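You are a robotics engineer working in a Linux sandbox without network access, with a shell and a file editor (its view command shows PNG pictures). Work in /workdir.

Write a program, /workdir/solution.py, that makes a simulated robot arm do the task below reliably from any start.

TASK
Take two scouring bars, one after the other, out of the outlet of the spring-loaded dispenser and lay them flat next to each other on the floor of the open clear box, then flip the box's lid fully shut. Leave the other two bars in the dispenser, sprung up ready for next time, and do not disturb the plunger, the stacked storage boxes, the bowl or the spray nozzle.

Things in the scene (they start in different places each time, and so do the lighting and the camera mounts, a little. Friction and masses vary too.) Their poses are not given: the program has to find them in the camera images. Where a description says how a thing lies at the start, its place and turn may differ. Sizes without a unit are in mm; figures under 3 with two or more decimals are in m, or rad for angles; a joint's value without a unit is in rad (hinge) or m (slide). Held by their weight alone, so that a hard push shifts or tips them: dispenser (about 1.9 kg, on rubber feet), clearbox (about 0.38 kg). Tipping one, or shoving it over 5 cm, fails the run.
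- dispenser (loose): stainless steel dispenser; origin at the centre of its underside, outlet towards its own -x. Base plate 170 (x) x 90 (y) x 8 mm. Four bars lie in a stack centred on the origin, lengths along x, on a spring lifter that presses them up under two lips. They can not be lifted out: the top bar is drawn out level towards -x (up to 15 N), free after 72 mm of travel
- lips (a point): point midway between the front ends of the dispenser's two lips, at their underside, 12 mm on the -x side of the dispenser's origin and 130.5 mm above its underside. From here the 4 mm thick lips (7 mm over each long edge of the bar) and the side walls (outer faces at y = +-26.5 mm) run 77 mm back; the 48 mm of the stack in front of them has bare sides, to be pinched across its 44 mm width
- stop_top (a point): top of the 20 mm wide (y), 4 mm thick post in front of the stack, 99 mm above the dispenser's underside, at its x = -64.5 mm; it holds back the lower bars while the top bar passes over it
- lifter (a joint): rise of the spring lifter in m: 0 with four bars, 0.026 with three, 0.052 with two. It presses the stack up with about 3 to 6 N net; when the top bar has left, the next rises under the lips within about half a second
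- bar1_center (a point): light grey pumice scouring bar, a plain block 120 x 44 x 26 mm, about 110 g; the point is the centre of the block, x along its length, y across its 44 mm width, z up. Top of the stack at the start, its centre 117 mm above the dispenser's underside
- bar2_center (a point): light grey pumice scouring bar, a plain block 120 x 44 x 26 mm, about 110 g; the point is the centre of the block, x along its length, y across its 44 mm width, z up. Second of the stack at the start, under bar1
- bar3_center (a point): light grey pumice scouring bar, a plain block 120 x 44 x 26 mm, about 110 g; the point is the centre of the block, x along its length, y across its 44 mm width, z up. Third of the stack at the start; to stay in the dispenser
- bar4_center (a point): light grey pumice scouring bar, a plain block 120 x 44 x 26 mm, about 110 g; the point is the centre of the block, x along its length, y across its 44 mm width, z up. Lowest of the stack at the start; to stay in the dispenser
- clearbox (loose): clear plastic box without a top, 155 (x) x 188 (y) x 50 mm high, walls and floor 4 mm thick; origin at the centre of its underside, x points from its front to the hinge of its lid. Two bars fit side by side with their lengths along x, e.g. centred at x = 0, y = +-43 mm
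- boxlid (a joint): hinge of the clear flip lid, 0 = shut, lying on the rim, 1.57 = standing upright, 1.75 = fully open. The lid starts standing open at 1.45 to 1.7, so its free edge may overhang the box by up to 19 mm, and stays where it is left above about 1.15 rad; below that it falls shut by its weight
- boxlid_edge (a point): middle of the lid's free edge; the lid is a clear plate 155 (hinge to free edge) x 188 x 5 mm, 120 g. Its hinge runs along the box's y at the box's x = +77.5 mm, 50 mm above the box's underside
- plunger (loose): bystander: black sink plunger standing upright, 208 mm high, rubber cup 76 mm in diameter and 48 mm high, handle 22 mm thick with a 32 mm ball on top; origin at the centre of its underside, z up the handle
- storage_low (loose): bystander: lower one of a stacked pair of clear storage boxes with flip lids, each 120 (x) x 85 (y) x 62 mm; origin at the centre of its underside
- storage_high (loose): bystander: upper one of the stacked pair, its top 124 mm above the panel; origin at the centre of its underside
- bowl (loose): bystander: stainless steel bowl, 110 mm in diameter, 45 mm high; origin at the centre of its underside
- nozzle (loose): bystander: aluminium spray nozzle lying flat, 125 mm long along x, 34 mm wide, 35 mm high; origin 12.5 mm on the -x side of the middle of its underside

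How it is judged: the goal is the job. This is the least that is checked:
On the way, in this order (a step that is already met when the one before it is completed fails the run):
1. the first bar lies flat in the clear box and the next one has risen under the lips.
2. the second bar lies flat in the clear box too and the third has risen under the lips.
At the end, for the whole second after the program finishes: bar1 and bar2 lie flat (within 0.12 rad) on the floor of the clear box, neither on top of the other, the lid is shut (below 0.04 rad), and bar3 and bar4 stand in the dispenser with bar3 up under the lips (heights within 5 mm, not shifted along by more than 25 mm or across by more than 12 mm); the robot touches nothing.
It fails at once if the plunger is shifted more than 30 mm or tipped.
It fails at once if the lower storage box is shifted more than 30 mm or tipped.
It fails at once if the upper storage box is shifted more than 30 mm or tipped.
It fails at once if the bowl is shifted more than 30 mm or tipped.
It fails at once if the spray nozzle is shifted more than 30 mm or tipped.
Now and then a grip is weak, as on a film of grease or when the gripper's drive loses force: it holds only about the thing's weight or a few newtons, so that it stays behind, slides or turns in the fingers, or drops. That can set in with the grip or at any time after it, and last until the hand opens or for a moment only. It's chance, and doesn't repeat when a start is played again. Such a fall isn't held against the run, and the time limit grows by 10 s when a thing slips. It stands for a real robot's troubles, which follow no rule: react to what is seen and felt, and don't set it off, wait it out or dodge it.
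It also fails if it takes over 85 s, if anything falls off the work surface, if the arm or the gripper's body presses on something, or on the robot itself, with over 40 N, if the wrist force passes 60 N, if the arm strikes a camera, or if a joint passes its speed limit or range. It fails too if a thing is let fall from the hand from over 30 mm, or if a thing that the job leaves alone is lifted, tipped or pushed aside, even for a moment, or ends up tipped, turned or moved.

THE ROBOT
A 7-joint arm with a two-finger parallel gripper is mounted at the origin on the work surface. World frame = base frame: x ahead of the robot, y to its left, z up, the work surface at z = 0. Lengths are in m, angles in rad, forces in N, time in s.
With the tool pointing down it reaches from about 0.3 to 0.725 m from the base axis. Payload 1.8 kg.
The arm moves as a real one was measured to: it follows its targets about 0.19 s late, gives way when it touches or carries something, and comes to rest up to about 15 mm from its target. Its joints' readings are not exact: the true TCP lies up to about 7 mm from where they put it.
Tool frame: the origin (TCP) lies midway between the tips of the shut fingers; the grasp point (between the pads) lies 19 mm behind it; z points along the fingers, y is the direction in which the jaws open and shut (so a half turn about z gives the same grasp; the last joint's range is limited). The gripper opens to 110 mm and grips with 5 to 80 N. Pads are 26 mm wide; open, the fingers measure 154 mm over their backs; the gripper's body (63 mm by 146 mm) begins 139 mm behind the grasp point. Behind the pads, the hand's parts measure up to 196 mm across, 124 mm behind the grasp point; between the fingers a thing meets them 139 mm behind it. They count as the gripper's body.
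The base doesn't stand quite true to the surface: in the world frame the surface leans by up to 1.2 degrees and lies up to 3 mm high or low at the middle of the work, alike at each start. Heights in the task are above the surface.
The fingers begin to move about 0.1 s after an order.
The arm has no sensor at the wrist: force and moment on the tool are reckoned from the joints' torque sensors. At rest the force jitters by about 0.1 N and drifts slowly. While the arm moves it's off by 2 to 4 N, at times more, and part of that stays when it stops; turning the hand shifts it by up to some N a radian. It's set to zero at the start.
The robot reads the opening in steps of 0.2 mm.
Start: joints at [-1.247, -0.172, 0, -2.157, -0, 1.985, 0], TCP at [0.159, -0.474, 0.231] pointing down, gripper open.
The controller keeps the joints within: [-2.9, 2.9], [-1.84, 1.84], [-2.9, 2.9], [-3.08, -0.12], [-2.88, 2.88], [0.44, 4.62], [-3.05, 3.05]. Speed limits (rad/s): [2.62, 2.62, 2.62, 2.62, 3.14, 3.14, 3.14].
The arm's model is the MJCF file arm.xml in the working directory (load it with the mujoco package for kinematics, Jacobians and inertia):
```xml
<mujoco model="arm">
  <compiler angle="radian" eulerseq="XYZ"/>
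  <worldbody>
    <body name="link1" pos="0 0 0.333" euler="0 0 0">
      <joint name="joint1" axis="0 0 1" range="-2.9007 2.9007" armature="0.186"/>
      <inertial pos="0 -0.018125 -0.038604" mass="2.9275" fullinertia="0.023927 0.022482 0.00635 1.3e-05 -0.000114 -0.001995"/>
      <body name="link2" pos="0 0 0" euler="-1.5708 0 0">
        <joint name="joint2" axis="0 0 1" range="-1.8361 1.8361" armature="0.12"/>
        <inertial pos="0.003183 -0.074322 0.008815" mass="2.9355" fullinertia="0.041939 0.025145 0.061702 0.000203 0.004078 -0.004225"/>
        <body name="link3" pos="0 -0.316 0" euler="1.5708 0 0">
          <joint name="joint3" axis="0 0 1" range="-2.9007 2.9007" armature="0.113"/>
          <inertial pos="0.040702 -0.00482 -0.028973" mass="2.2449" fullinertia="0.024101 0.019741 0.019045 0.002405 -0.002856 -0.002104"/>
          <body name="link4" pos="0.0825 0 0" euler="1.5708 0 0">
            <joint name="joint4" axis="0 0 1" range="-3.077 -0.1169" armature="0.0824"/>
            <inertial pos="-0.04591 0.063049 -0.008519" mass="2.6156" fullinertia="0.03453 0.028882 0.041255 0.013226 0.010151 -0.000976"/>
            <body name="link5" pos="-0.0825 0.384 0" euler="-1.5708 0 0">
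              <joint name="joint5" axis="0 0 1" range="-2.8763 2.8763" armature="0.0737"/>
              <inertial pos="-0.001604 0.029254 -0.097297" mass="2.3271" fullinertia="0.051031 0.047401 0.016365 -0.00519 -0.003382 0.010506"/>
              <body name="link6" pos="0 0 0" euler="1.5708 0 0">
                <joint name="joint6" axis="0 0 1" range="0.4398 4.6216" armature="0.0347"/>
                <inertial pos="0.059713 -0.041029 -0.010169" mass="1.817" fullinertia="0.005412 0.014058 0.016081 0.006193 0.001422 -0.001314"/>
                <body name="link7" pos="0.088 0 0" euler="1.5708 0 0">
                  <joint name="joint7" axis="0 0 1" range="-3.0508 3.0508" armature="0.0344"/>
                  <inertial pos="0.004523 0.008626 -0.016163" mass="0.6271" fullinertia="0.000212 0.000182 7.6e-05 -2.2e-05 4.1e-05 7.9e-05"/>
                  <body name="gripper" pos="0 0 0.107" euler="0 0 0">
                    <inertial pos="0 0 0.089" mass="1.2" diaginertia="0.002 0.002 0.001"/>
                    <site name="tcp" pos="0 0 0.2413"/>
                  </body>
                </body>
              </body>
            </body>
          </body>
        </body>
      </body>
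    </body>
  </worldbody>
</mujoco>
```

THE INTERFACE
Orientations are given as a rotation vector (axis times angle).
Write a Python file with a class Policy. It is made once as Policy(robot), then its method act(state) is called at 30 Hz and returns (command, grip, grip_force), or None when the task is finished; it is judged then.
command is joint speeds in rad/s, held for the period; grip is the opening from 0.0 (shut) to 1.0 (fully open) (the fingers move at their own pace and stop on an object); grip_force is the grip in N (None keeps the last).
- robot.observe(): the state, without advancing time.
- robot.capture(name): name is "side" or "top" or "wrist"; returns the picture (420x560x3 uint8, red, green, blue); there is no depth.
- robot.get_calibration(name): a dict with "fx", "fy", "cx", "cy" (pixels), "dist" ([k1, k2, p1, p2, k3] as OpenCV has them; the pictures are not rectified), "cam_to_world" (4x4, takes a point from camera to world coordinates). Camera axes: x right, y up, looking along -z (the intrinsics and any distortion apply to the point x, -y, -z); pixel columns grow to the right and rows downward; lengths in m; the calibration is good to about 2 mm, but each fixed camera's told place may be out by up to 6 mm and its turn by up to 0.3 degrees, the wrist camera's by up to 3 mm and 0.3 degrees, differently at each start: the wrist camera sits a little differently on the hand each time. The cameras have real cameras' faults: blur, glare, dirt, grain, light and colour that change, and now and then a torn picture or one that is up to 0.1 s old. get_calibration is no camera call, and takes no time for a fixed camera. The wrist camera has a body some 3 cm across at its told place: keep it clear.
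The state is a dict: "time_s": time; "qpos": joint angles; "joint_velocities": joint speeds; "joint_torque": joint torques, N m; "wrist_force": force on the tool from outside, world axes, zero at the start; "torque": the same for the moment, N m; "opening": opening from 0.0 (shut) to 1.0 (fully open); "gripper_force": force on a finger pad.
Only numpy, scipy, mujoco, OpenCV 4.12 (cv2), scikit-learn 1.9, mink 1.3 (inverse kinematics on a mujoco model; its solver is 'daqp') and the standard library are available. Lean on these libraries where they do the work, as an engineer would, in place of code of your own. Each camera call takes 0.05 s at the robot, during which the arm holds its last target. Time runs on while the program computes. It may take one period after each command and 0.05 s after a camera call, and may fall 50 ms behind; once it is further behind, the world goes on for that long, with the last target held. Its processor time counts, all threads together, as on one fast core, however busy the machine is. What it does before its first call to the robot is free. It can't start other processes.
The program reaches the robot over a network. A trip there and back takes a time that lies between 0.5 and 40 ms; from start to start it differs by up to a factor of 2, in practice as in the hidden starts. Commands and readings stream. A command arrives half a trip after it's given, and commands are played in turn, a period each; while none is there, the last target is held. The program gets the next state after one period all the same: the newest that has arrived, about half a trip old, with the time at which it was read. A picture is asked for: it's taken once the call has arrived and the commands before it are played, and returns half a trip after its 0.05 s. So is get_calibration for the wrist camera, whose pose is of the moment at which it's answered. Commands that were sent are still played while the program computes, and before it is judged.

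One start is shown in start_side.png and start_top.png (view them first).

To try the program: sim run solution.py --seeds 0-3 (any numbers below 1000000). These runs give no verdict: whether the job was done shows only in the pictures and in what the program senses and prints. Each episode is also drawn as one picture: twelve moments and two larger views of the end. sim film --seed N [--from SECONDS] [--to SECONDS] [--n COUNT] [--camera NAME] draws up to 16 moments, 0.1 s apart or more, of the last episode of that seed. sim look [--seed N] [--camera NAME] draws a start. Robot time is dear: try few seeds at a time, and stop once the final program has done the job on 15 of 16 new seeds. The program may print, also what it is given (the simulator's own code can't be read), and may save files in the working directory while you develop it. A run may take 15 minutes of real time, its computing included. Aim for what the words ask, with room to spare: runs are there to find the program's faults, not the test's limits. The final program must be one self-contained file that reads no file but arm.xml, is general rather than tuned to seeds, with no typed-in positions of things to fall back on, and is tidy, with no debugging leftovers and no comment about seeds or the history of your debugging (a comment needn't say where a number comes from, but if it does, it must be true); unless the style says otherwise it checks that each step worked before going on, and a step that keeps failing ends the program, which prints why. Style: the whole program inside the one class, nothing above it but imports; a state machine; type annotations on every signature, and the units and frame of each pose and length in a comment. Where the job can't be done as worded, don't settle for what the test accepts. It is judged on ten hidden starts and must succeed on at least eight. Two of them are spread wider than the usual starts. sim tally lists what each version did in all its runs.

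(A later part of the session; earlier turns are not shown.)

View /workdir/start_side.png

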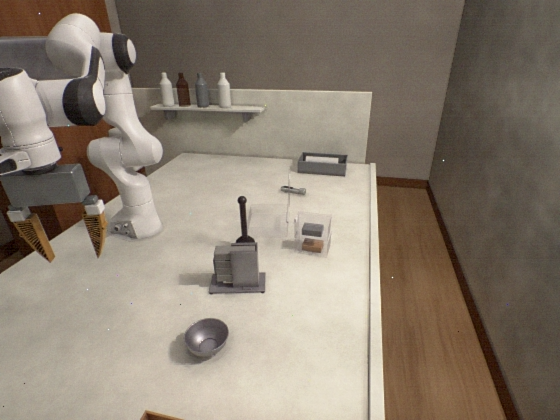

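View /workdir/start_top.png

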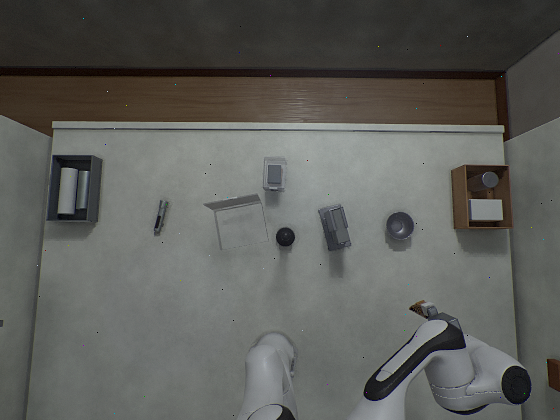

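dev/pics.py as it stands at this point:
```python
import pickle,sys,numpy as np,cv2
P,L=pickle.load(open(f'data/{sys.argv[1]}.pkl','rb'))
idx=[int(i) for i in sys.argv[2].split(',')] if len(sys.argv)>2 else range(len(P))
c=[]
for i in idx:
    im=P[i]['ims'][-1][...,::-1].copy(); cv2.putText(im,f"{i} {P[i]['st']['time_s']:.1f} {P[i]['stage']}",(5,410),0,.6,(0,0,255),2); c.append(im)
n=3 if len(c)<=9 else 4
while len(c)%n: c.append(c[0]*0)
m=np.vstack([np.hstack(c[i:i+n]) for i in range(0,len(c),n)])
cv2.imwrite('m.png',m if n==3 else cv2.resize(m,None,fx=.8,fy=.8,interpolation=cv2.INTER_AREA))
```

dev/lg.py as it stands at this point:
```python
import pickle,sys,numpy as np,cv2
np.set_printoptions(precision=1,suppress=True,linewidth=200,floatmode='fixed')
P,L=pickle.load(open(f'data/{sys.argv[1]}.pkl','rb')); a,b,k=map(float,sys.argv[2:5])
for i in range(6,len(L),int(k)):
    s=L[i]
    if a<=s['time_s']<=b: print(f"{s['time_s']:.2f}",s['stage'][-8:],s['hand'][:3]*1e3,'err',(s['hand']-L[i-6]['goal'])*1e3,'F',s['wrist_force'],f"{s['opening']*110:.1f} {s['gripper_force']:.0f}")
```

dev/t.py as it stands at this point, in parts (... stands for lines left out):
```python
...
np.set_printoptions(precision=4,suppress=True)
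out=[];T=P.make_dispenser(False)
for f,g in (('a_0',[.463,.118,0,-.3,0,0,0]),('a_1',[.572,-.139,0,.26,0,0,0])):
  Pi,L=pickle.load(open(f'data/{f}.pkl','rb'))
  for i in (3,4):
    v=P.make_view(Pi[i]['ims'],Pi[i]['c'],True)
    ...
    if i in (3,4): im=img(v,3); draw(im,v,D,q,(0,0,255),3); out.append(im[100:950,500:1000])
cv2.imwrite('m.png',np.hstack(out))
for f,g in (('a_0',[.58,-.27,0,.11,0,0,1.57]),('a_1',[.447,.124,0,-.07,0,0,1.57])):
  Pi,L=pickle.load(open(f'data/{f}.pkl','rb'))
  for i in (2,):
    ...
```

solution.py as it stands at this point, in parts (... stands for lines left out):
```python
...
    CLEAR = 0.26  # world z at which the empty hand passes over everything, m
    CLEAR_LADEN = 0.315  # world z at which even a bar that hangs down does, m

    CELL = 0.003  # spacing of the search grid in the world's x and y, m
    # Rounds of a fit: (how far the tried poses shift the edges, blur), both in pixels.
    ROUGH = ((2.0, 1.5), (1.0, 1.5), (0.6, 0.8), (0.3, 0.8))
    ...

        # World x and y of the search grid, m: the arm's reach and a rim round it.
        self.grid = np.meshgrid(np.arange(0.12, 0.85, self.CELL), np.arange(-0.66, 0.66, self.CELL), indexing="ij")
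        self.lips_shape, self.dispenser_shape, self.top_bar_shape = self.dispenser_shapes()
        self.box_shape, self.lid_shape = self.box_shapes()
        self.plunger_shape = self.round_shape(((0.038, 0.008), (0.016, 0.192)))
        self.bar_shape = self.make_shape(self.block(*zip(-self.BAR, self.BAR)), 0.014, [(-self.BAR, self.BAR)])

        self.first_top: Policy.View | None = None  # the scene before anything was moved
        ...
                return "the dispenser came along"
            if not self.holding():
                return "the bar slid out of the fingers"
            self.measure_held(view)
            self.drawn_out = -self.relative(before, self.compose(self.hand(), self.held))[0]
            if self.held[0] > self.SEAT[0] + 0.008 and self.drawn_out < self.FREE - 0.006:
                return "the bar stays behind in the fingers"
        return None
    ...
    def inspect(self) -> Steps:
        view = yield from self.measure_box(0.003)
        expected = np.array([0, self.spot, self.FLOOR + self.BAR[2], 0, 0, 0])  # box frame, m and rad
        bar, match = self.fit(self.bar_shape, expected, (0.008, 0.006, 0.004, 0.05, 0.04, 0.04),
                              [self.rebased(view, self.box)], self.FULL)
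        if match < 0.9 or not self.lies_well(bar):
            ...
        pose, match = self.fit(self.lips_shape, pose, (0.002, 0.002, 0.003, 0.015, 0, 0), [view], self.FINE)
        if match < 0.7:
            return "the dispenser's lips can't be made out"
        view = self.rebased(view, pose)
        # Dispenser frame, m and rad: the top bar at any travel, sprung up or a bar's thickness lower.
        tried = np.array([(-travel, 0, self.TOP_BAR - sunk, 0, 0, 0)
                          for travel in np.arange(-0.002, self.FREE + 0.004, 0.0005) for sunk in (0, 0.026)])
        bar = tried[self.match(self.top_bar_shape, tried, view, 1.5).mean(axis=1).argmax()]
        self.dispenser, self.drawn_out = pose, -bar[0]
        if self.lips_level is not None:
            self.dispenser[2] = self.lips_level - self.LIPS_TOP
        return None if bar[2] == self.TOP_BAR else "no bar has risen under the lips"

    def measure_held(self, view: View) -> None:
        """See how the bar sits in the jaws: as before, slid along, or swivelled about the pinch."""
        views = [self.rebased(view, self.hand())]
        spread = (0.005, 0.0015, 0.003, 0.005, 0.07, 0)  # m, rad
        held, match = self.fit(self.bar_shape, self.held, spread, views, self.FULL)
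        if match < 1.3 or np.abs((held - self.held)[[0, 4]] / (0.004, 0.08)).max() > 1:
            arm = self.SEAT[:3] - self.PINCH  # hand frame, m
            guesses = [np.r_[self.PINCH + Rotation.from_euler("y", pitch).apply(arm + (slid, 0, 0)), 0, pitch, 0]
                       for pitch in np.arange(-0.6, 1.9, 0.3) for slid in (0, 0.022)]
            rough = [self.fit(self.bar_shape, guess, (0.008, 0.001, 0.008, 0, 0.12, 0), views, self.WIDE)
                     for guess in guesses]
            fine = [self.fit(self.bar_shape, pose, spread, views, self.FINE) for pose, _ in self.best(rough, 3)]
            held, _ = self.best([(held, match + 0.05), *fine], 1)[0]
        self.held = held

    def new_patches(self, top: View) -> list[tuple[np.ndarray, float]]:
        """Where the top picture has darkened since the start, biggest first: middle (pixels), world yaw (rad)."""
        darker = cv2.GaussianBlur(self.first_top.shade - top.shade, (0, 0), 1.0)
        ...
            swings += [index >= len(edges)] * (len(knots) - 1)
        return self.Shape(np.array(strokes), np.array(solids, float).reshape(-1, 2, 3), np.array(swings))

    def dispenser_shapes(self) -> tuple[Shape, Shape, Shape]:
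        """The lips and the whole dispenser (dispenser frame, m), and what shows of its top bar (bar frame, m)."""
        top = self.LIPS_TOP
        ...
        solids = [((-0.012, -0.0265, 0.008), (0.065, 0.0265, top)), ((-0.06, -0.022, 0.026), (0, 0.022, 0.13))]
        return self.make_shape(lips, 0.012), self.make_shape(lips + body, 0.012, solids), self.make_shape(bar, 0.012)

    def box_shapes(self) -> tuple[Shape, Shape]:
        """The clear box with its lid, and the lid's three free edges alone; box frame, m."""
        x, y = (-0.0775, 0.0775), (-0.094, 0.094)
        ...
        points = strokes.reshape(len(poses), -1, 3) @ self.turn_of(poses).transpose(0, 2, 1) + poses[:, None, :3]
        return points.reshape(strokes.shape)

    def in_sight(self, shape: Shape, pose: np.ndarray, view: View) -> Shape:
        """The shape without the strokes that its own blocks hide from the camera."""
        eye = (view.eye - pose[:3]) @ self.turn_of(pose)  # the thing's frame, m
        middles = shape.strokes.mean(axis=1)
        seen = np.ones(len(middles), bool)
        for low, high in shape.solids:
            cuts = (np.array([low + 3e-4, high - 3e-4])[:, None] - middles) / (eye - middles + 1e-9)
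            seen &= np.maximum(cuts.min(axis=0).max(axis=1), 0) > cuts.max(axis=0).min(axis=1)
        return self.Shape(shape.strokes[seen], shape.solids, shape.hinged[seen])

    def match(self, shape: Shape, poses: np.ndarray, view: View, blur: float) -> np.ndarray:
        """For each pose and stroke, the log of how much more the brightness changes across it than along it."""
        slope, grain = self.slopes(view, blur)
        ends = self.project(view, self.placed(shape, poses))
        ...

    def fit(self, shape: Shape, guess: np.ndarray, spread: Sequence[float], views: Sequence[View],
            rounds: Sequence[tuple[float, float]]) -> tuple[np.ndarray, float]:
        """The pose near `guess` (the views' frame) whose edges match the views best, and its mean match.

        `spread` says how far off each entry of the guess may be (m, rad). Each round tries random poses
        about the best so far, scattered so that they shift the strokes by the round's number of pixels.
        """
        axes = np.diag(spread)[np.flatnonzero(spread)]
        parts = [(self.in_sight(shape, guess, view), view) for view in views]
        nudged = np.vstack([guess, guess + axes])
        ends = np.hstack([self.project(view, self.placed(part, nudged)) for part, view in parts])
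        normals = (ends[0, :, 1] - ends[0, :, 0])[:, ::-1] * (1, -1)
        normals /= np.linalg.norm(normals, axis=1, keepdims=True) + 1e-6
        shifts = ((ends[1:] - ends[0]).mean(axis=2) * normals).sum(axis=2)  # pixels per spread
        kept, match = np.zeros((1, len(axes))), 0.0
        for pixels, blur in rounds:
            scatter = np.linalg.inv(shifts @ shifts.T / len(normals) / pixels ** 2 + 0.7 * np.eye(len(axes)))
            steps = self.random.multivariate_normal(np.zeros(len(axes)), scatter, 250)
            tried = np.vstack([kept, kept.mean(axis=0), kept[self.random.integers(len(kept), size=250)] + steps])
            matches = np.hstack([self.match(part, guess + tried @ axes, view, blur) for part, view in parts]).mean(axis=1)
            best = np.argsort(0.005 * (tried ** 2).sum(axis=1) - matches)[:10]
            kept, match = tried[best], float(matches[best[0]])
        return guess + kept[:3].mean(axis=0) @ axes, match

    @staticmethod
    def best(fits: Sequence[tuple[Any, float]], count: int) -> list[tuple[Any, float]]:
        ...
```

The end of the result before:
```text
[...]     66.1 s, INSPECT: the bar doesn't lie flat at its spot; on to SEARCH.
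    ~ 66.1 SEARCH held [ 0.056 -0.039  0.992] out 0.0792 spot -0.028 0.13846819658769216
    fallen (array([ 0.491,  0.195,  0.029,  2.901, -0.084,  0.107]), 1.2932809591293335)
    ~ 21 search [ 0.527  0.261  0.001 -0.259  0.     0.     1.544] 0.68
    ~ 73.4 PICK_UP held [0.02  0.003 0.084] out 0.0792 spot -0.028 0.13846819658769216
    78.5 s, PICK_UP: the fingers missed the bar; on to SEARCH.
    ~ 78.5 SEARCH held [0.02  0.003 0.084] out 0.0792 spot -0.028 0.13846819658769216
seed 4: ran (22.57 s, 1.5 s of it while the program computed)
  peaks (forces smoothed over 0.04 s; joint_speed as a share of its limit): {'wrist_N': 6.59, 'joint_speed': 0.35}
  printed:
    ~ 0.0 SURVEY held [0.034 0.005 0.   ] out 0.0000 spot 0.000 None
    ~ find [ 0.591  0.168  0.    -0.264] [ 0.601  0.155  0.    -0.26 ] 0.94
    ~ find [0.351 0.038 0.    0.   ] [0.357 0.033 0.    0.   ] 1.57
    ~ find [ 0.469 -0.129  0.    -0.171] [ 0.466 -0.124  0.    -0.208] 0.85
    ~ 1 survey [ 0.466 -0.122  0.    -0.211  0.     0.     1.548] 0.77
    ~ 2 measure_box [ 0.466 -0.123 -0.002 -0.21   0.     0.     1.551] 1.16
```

```bash
cd /workdir; cat > dev/off.py <<'E'
import sys,pickle,numpy as np,cv2,time,glob
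sys.path.insert(0,'.')
from solution import Policy
np.set_printoptions(precision=3,suppress=True,linewidth=200)
class R:
    def capture(s,n): s.k+=1; return s.p['ims'][s.k%len(s.p['ims'])]
    def get_calibration(s,n): return s.p['c']
P=Policy(R())
def load(f): return pickle.load(open(f'data/{f}.pkl','rb'))[0]
def view(p):
    P.robot.p=p;P.robot.k=0;P.state=p['st']
    for k,v in p.get('mem',{}).items(): setattr(P,k,list(v) if k=='laid' else v.copy())
    return P.look(p['n'])
def show(v,items=(),s=2,box=(150,40,340,330),txt=''):
    g=np.exp(v.shade)-25;c=g[box[1]:box[3],box[0]:box[2]];lo,hi=np.percentile(c,[.5,99])
    im=cv2.cvtColor(np.clip((g-lo)/(hi-lo)*255,0,255).astype(np.uint8),cv2.COLOR_GRAY2BGR);im[v.usable==0,0]=120
    im=cv2.resize(im,None,fx=s,fy=s,interpolation=cv2.INTER_CUBIC)
    for sh,pose in items:
        for a,b in (P.project(v,P.placed(P.in_sight(sh,pose,v),pose[None])[0])+.5)*s-.5: cv2.line(im,tuple(int(x*16) for x in a*.7+b*.3),tuple(int(x*16) for x in b*.7+a*.3),(0,0,255),1,cv2.LINE_AA,4)
    im=im[int(box[1]*s):int(box[3]*s),int(box[0]*s):int(box[2]*s)].copy();cv2.putText(im,txt,(3,15),0,.5,(0,255,0),1);return im
def sheet(c,n):
    c=list(c)
    while len(c)%n:c.append(c[0]*0)
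    cv2.imwrite('m.png',np.vstack([np.hstack(c[i:i+n]) for i in range(0,len(c),n)]))
E
cat > dev/t.py <<'E'
from off import *
c=[]
for f,ii in (('c_2',(3,6,8,9,11)),('c_3',(5,8,13,15,16)),('c_4',(3,4,5)),('c_5',(4,7))):
    D=load(f)
    for i in ii:
        v=view(D[i])
        if D[i]['stage']=='AIM': c.append(show(v,[],txt=f'{f} {i}'))
        else: c.append(show(P.rebased(v,P.hand()),[(P.bar_shape,P.SEAT)],txt=f'{f} {i}'))
sheet(c,5)
E
python dev/t.py
```

View /workdir/m.png

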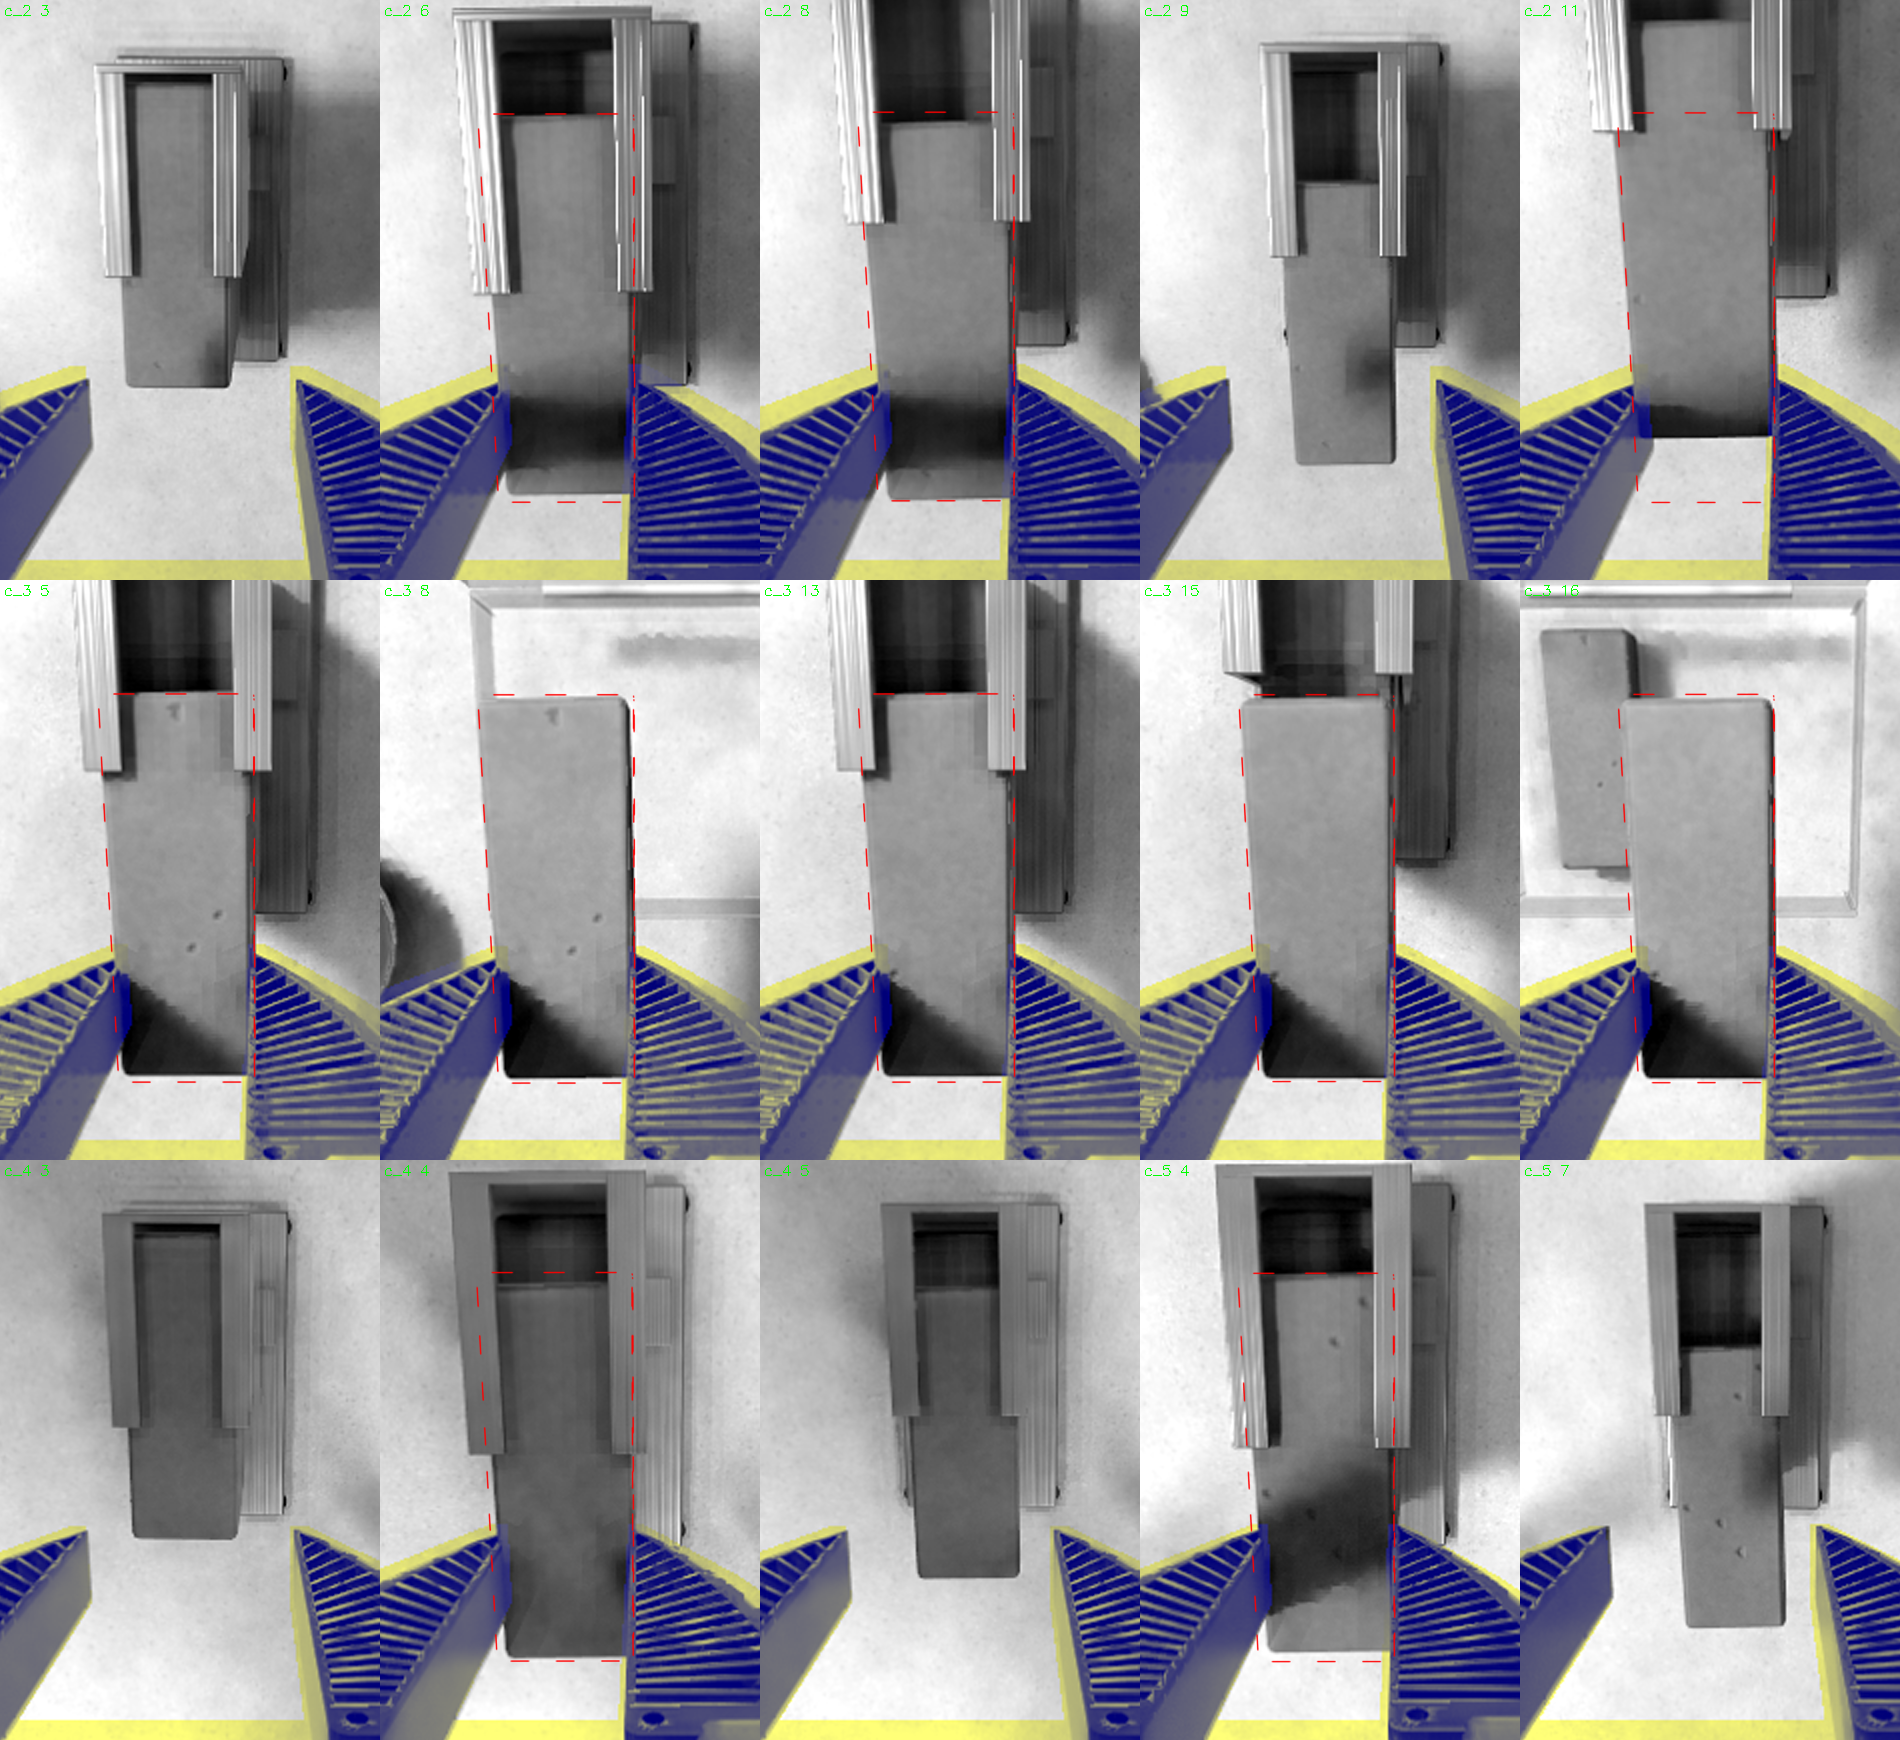

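```bash
cd /workdir; cat > dev/ed.py <<'E'
class Ed:
    def __init__(s): s.s=open('/workdir/solution.py').read()
    def r(s,a,b):
        assert s.s.count(a)==1,(s.s.count(a),a); s.s=s.s.replace(a,b)
    def between(s,a,b,new):
        assert s.s.count(a)==1,(s.s.count(a),a); i=s.s.index(a); j=s.s.index(b,i+1); s.s=s.s[:i]+new+s.s[j:]
    def save(s): open('/workdir/solution.py','w').write(s.s)
E
cat > dev/e1.py <<'E'
from ed import Ed
e=Ed()
e.r("self.lips_shape, self.dispenser_shape, self.top_bar_shape = self.dispenser_shapes()","self.lips_shape, self.dispenser_shape = self.dispenser_shapes()")
e.r("self.bar_shape = self.make_shape(self.block(*zip(-self.BAR, self.BAR)), 0.014, [(-self.BAR, self.BAR)])","self.bar_shape, self.bar_ends_shape = self.bar_shapes()")
e.between("    def dispenser_shapes","    def box_shapes",'''    def dispenser_shapes(self) -> tuple[Shape, Shape]:
        """The lips, and the whole dispenser with its top bar; dispenser frame, m."""
        top = self.LIPS_TOP
        lips = [((x, -y, top), (x, y, top)) for x, y in ((0.0612, 0.016), (0.0652, 0.0265))]
        body = self.rectangle((-0.084, 0.084), (-0.0445, 0.0445), 0.008)
        body += [((-0.0593, -0.02, 0.13), (-0.0593, 0.02, 0.13))]
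        for side in (-1, 1):
            wall = side * 0.0265
            lips += [((-0.0125, y, top), (0.0612, y, top)) for y in (side * 0.016, wall)]
            lips += [((-0.0125, side * 0.016, top), (-0.0125, wall, top))] * 3  # short, so counted thrice
            body += [((-0.012, wall, 0.008), (0.065, wall, 0.008))]
            body += [((x, wall, 0.008), (x, wall, top)) for x in (-0.012, 0.065)]
            body += [((-0.058, side * 0.0215, 0.13), (-0.014, side * 0.0215, 0.13))]
        solids = [((-0.012, -0.0265, 0.008), (0.065, 0.0265, top)), ((-0.0593, -0.0215, 0.026), (0, 0.0215, 0.13))]
        return self.make_shape(lips, 0.012), self.make_shape(lips + body, 0.012, solids)

    def bar_shapes(self) -> tuple[Shape, Shape]:
        """A bar, and what shows of its two ends between the lips; bar frame, m."""
        half = self.BAR - (0.0008, 0.0005, 0.0005)  # its edges are rounded
        edges = self.block(*zip(-half, half))
        edges += [edge for edge in edges if edge[0][1] != edge[1][1]]  # the ends are short, so counted twice
        ends = [((x, -0.013, half[2]), (x, 0.013, half[2])) for x in (-half[0], half[0])]
        return self.make_shape(edges, 0.014, [(-half, half)]), self.make_shape(ends, 0.009)

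''')
e.between("    def in_sight","    def match",'''    def in_sight(self, shape: Shape, pose: np.ndarray, view: View) -> Shape:
        """The shape without the strokes that its own blocks hide, or nearly hide, from the camera."""
        eye = (view.eye - pose[:3]) @ self.turn_of(pose)  # the thing's frame, m
        eyes = eye + 0.08 * np.linalg.norm(eye) * np.vstack([np.eye(3), -np.eye(3)])
        middles = shape.strokes.mean(axis=1)
        seen = np.ones(len(middles), bool)
        for (low, high), eye in itertools.product(shape.solids, eyes):
            cuts = (np.array([low + 1e-4, high - 1e-4])[:, None] - middles) / (eye - middles + 1e-9)
            seen &= np.maximum(cuts.min(axis=0).max(axis=1), 0) > cuts.max(axis=0).min(axis=1)
        return self.Shape(shape.strokes[seen], shape.solids, shape.hinged[seen])

''')
e.r("""whose edges match the views best, and its mean match.
""","""whose edges match the views best, and its support.
""")
e.r("""        about the best so far, scattered so that they shift the strokes by the round's number of pixels.
""","""        about the best so far, scattered so that they shift the strokes by the round's number of pixels.
        The support is 1 if every stroke lies on a clear edge, and about 0 if none does.
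""")
e.r("kept, match = np.zeros((1, len(axes))), 0.0","kept, support = np.zeros((1, len(axes))), 0.0")
e.r("for part, view in parts]).mean(axis=1)\n","for part, view in parts])\n")
e.r("- matches)[:10]","- matches.mean(axis=1))[:10]")
e.r("kept, match = tried[best], float(matches[best[0]])","kept, support = tried[best], float(np.tanh(matches[best[0]]).mean())")
e.r("@ axes, match\n","@ axes, support\n")
e.between("        view = self.rebased(view, pose)\n","    def measure_held",'''        view = self.rebased(view, pose)
        self.drawn_out, risen = self.travel_seen(view, np.array([0, 0, self.TOP_BAR, 0, 0, 0]), 0.0)
        stuck = np.array([(x, 0, self.TOP_BAR - 0.026, 0, 0, 0) for x in (-0.001, 0, 0.001)])  # dispenser frame, m
        self.dispenser = pose
        if self.lips_level is not None:
            self.dispenser[2] = self.lips_level - self.LIPS_TOP
        if np.tanh(self.match(self.bar_ends_shape, stuck, view, 1.5)).mean(axis=1).max() > risen + 0.2:
            return "no bar has risen under the lips"
        return None

    def travel_seen(self, view: View, seated: np.ndarray, likely: float) -> tuple[float, float]:
        """The top bar's travel (m) along -x from the pose `seated` (the view's frame), and its support."""
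        travels = np.arange(-0.001, self.FREE + 0.02, 0.0005)
        matches = self.match(self.bar_ends_shape, seated - np.outer(travels, (1, 0, 0, 0, 0, 0)), view, 1.5)
        index = (np.tanh(matches / 2).mean(axis=1) + 0.1 * (np.abs(travels - likely) < 0.004)).argmax()
        return float(travels[index]), float(np.tanh(matches[index]).mean())

''')
e.r('''            self.measure_held(view)
            self.drawn_out = -self.relative(before, self.compose(self.hand(), self.held))[0]
''','''            pulled = -self.relative(before, self.hand())[0] - self.SEAT[0]  # the hand's true travel, m
            seated = self.SEAT + (pulled, 0, 0, 0, 0, 0)  # where the bar began; hand frame, m and rad
            self.drawn_out, _ = self.travel_seen(self.rebased(view, self.hand()), seated, pulled)
            self.held[0] = seated[0] - self.drawn_out
''')
e.between("    def measure_held","    def new_patches",'''    def measure_held(self, view: View) -> None:
        """See how the bar sits in the jaws: as before, slid along, or swivelled about the pinch."""
        views = [self.rebased(view, self.hand())]
        spread = (0.003, 0.0015, 0.0015, 0.005, 0.02, 0)  # m, rad
        held, support = self.fit(self.bar_shape, self.held, spread, views, self.FULL)
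        if support < self.SURE:
            arm = self.SEAT[:3] - self.PINCH  # hand frame, m
            guesses = [np.r_[self.PINCH + Rotation.from_euler("y", pitch).apply(arm + (slid, 0, 0)), held[3], pitch, 0]
                       for pitch in np.arange(-0.5, 1.9, 0.25) for slid in (0, 0.022)]
            rough = [self.fit(self.bar_shape, guess, (0.007, 0.001, 0.007, 0, 0.1, 0), views, self.WIDE)
                     for guess in guesses]
            fine = [self.fit(self.bar_shape, pose, spread, views, self.FINE) for pose, _ in self.best(rough, 4)]
            held, _ = self.best([(held, support + 0.1), *fine], 1)[0]
        self.held = held

''')
e.r("    CELL = 0.003","    SURE = 0.72  # support above which a bar's fit needs no second thought\n    CELL = 0.003")
e.r("(0.008, 0.006, 0.004, 0.05, 0.04, 0.04)","(0.01, 0.006, 0.003, 0.05, 0, 0)")
e.save()
E
python dev/e1.py; cat > dev/t.py <<'E'
from off import *
for f in ('c_2','c_3','c_4','c_5'):
    D=load(f)
    for i,p in enumerate(D):
        v=view(p);st=p['stage']
        if st=='AIM':
            pose,s0=P.fit(P.dispenser_shape,P.dispenser,(0.006, 0.006, 0.003, 0.03, 0, 0),[v],P.FULL)
            pose,s=P.fit(P.lips_shape,pose,(0.002, 0.002, 0.003, 0.015, 0, 0),[v],P.FINE);w=P.rebased(v,pose)
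            stuck=np.array([(x, 0, P.TOP_BAR - 0.026, 0, 0, 0) for x in (-0.001, 0, 0.001)])
            print(f,i,st,pose[:4],'%.2f %.2f'%(s0,s),np.array(P.travel_seen(w,np.array([0,0,P.TOP_BAR,0,0,0]),0)),np.tanh(P.match(P.bar_ends_shape, stuck, w, 1.5)).mean(axis=1).max())
        if st=='DRAW':
            pulled=-P.relative(P.dispenser,P.hand())[0]-P.SEAT[0];seated=P.SEAT+(pulled,0,0,0,0,0)
            print(f,i,st,round(pulled,4),np.array(P.travel_seen(P.rebased(v,P.hand()),seated,pulled)))
        if st in('CARRY','LAY'):
            print(f,i,st,P.fit(P.bar_shape,P.SEAT,(0.003, 0.0015, 0.0015, 0.005, 0.02, 0),[P.rebased(v,P.hand())],P.FULL))
        if st=='INSPECT':
            b,s=P.fit(P.box_shape,P.box,(.003,.003,.0015,.025,0,0,.04),[v],P.FULL)
            print(f,i,st,b,s,P.fit(P.bar_shape,np.array([0,P.spot,.017,0,0,0]),(0.01, 0.006, 0.003, 0.05, 0, 0),[P.rebased(v,b)],P.FULL))
for f in ('b_0','b_1'):
    D=load(f)
    for i in (8,9,16,17):
        v=view(D[i]);print(f,i,P.fit(P.bar_shape,P.SEAT,(0.003, 0.0015, 0.0015, 0.005, 0.02, 0),[P.rebased(v,P.hand())],P.FULL))
    b=np.array([0.5814,-0.2714,0.0033,0.1228,0,0,1.5264] if f=='b_0' else [0.4464,0.1253,-0.0007,-0.075,0,0,1.617])
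    for i in (18,19):
        v=view(D[i]);a=np.arange(0,1.8,.01);m=P.match(P.lid_shape,np.c_[np.tile(b[:6],(len(a),1)),a],v,1.5).mean(1);print('lid',a[m.argmax()],m.max(),m[:10].max(),m[14:].max())
        if i==18:
          for y in(.038,-.038):print(P.fit(P.bar_shape,np.array([0,y,.017,0,0,0]),(0.01, 0.006, 0.003, 0.05, 0, 0),[P.rebased(v,b)],P.FULL))
E
python dev/t.py; python dev/pics.py c_3 16,17,18,19,20,21; python dev/lg.py c_2 30.3 33.5 3
```

View /workdir/m.png

```text
c_2 3 AIM [ 0.599  0.225  0.004 -0.27 ] 0.89 0.95 [0.    0.972] 0.18431933
c_2 4 AIM [ 0.599  0.226  0.003 -0.273] 0.85 0.96 [0.    0.983] 0.40055045
c_2 5 AIM [ 0.599  0.226  0.    -0.275] 0.79 0.95 [0.001 0.978] 0.3904415
c_2 6 DRAW 0.0238 [0.023 0.977]
c_2 7 AIM [ 0.598  0.226  0.003 -0.267] 0.83 0.95 [0.021 0.974] 0.20088144
c_2 8 DRAW 0.0438 [0.045 0.972]
c_2 9 AIM [ 0.598  0.226  0.003 -0.268] 0.84 0.95 [0.043 0.921] 0.22948371
c_2 10 AIM [ 0.599  0.226  0.001 -0.273] 0.80 0.95 [0.043 0.95 ] 0.2900977
c_2 11 DRAW 0.0693 [0.044 0.964]
c_2 12 AIM [ 0.599  0.226  0.002 -0.271] 0.84 0.93 [0.043 0.943] 0.22948854
c_3 3 AIM [ 0.497 -0.304  0.006  0.031] 0.80 0.85 [0.001 0.635] 0.29768506
c_3 4 DRAW 0.0236 [0.022 0.996]
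c_3 5 DRAW 0.0515 [0.05  0.991]
c_3 6 AIM [ 0.501 -0.304  0.006  0.036] 0.80 0.93 [0.049 0.957] 0.45232347
c_3 7 DRAW 0.0782 [0.078 0.992]
c_3 8 CARRY (array([ 0.034, -0.   ,  0.006,  0.02 , -0.044,  0.   ]), 0.7919117212295532)
c_3 9 LAY (array([ 0.034, -0.001,  0.007,  0.02 , -0.048,  0.   ]), 0.7931967973709106)
c_3 10 INSPECT [ 0.541  0.26   0.    -0.221  0.     0.     1.57 ] 0.6917726397514343 (array([0.006, 0.043, 0.014, 0.005, 0.   , 0.   ]), 0.82622230052948)
c_3 11 AIM [ 0.501 -0.304  0.006  0.031] 0.86 0.96 [0.   0.98] 0.27287313
c_3 12 DRAW 0.0242 [0.023 0.994]
c_3 13 DRAW 0.0516 [0.051 0.992]
c_3 14 AIM [ 0.501 -0.304  0.006  0.035] 0.73 0.93 [0.05  0.948] 0.4505284
c_3 15 DRAW 0.0783 [0.079 0.989]
c_3 16 CARRY (array([ 0.034, -0.001,  0.005,  0.01 , -0.014,  0.   ]), 0.6531982421875)
c_3 17 LAY (array([ 0.034, -0.001,  0.006,  0.004, -0.018,  0.   ]), 0.7381435036659241)
c_3 18 INSPECT [ 0.526  0.263  0.001 -0.26   0.     0.     1.56 ] 0.681441068649292 (array([-0.014, -0.03 ,  0.01 ,  0.017,  0.   ,  0.   ]), 0.8206471800804138)
c_4 3 AIM [ 0.598  0.163  0.001 -0.271] 0.88 0.89 [0.    0.981] 0.5482114
c_4 4 DRAW 0.0229 [0.025 0.907]
c_4 5 AIM [ 0.598  0.162  0.002 -0.27 ] 0.77 0.80 [0.025 0.864] 0.34022844
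c_4 6 AIM [ 0.598  0.163  0.001 -0.275] 0.80 0.76 [0.023 0.884] 0.30789265
c_4 7 AIM [ 0.598  0.163  0.001 -0.273] 0.76 0.78 [0.023 0.821] 0.36613956
c_4 8 AIM [ 0.597  0.162  0.002 -0.26 ] 0.77 0.83 [0.022 0.852] 0.4947478
c_5 3 AIM [ 0.518 -0.244  0.002 -0.147] 0.89 0.88 [0.    0.976] 0.6940995
c_5 4 DRAW 0.0232 [0.022 0.952]
c_5 5 AIM [ 0.518 -0.244  0.003 -0.149] 0.84 0.90 [0.022 0.948] 0.371896
c_5 6 DRAW 0.045 [0.046 0.929]
c_5 7 AIM [ 0.519 -0.244  0.004 -0.15 ] 0.86 0.94 [0.045 0.927] 0.06637911
c_5 8 AIM [ 0.518 -0.244  0.003 -0.147] 0.87 0.94 [0.045 0.944] 0.19331236
c_5 9 AIM [ 0.518 -0.244  0.002 -0.143] 0.85 0.96 [0.045 0.957] 0.3011637
c_5 10 AIM [ 0.518 -0.244  0.003 -0.146] 0.83 0.96 [0.045 0.956] 0.34912398
b_0 8 (array([ 0.036, -0.   ,  0.006,  0.004, -0.002,  0.   ]), 0.7681527137756348)
b_0 9 (array([ 0.036, -0.001,  0.007,  0.003, -0.026,  0.   ]), 0.7666999697685242)
b_0 16 (array([ 0.036, -0.001,  0.003,  0.005, -0.003,  0.   ]), 0.8007045388221741)
b_0 17 (array([ 0.036, -0.001,  0.005,  0.005, -0.039,  0.   ]), 0.7775849103927612)
lid 1.53 1.1064146 1.035543 1.1064146
(array([-0.004,  0.032,  0.017,  0.017,  0.   ,  0.   ]), 0.8876601457595825)
(array([-0.006, -0.041,  0.011,  0.024,  0.   ,  0.   ]), 0.9279229044914246)
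lid 0.63 0.41225252 0.2939617 0.41225252
b_1 8 (array([0.037, 0.   , 0.006, 0.004, 0.011, 0.   ]), 0.7727528214454651)
b_1 9 (array([0.037, 0.   , 0.005, 0.002, 0.017, 0.   ]), 0.8269119262695312)
b_1 16 (array([ 0.037,  0.001,  0.006, -0.001, -0.044,  0.   ]), 0.8276230692863464)
b_1 17 (array([ 0.037,  0.001,  0.006,  0.001, -0.036,  0.   ]), 0.8478984236717224)
lid 0.0 1.4885765 1.4885765 1.0486199
(array([ 0.002,  0.035,  0.011, -0.008,  0.   ,  0.   ]), 0.9039985537528992)
(array([-0.001, -0.04 ,  0.01 , -0.013,  0.   ,  0.   ]), 0.9536722898483276)
lid 0.02 1.3866354 1.3866354 0.7608783
30.38 DRAW [524.2 247.5 115.0] err [-0.5  0.5  0.3 -0.7 -0.3  0.6] F [-0.3  1.1  0.3] 70.0 0
30.48 DRAW [524.2 247.5 114.9] err [-0.6  0.5  0.2 -0.7 -0.2  0.4] F [-0.6  0.8  0.5] 53.0 0
30.58 DRAW [524.1 247.7 114.7] err [-0.6  0.7  0.0 -0.4 -0.1  0.4] F [-0.2  1.1  1.0] 41.3 60
30.68 DRAW [524.1 247.7 114.7] err [-0.6  0.7  0.0 -0.4 -0.2  0.4] F [-0.6  1.0  1.3] 41.3 60
30.78 DRAW [524.2 247.8 114.6] err [-0.5  0.8 -0.1 -0.3 -0.3  0.6] F [-0.5  1.4  1.6] 42.2 16
30.88 DRAW [524.2 247.7 114.5] err [-0.5  0.7 -0.2 -0.4 -0.2  0.5] F [-0.1  1.1  1.5] 42.2 15
30.98 DRAW [524.2 247.8 114.3] err [-0.5  0.8 -0.3 -0.4 -0.2  0.5] F [-0.2  0.7  1.7] 42.2 15
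31.08 DRAW [524.2 247.8 114.2] err [-0.4  0.8 -0.4 -0.2 -0.2  0.5] F [0.6 0.6 1.9] 42.2 15
31.18 DRAW [523.5 248.0 113.5] err [ 0.4  0.6 -1.1  0.5 -0.6  0.8] F [0.8 0.3 0.6] 42.4 15
31.28 DRAW [521.2 248.6 112.4] err [ 1.4  0.2 -2.3  1.2 -1.1  1.3] F [1.6 1.2 1.2] 42.4 15
31.38 DRAW [517.1 249.6 111.1] err [ 1.8 -0.0 -3.6  1.3 -0.7  0.9] F [2.1 1.1 0.3] 42.5 15
31.48 DRAW [511.7 251.0 109.8] err [ 1.1  0.0 -4.8  1.4  0.7 -0.4] F [ 2.1  0.7 -0.1] 42.5 15
31.58 DRAW [506.0 252.5 108.7] err [-0.0  0.3 -6.0  1.1  2.4 -1.9] F [1.5 0.3 0.3] 42.2 15
31.68 DRAW [501.7 253.6 107.6] err [-0.5  0.3 -7.0  0.6  3.4 -2.9] F [0.6 0.6 1.1] 41.8 15
31.78 DRAW [499.9 254.0 106.7] err [-0.2  0.1 -8.0  0.4  3.5 -3.0] F [1.0 1.4 0.8] 41.8 15
31.88 DRAW [499.5 254.1 106.2] err [-0.2  0.1 -8.4  0.4  3.4 -2.9] F [1.1 1.9 0.5] 41.8 15
32.48 DRAW [498.9 254.3 105.3] err [-0.8  0.3 -9.4  0.3  3.0 -2.6] F [0.5 1.2 0.8] 41.6 15
32.58 DRAW [498.9 254.3 105.3] err [-0.8  0.3 -9.4  0.4  3.1 -2.6] F [0.4 1.2 0.3] 42.4 9
32.68 DRAW [498.2 254.2 104.7] err [ -1.5   0.2 -10.0   0.5   3.9  -3.4] F [0.4 1.6 0.4] 64.1 0
32.78 DRAW [497.2 254.2 103.6] err [ -2.5   0.2 -11.0   0.7   4.7  -4.1] F [0.6 1.1 0.3] 69.2 0
32.88 AIM [496.7 254.3 102.8] err [ -3.0   0.3 -11.9   0.9   4.6  -4.0] F [0.5 1.7 0.3] 70.0 0
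32.98 AIM [496.8 254.3 102.7] err [ -2.9   0.3 -12.0   0.9   3.8  -3.3] F [-0.5  1.2 -1.2] 70.0 0
33.08 AIM [498.8 254.8 109.1] err [-0.9  0.8 -5.9  0.1 -0.9  0.9] F [-1.4  0.6 -2.4] 70.0 0
33.18 AIM [500.7 255.3 125.2] err [ 1.0  1.3  5.6 -0.8 -3.2  2.9] F [ 0.1  0.7 -1.1] 70.0 0
33.28 AIM [502.1 255.6 148.1] err [ 2.4  1.6 14.5 -1.4 -5.4  4.9] F [-0.8  2.3 -0.8] 70.0 0
33.38 AIM [505.8 254.3 168.7] err [ 4.7  0.7 14.1 -3.2 -5.6  5.1] F [-2.2  1.5  1.8] 70.0 0
33.48 AIM [517.1 249.6 179.0] err [ 7.2 -1.6  7.3 -1.9 -3.7  3.2] F [-1.0  2.1  0.2] 70.0 0
```

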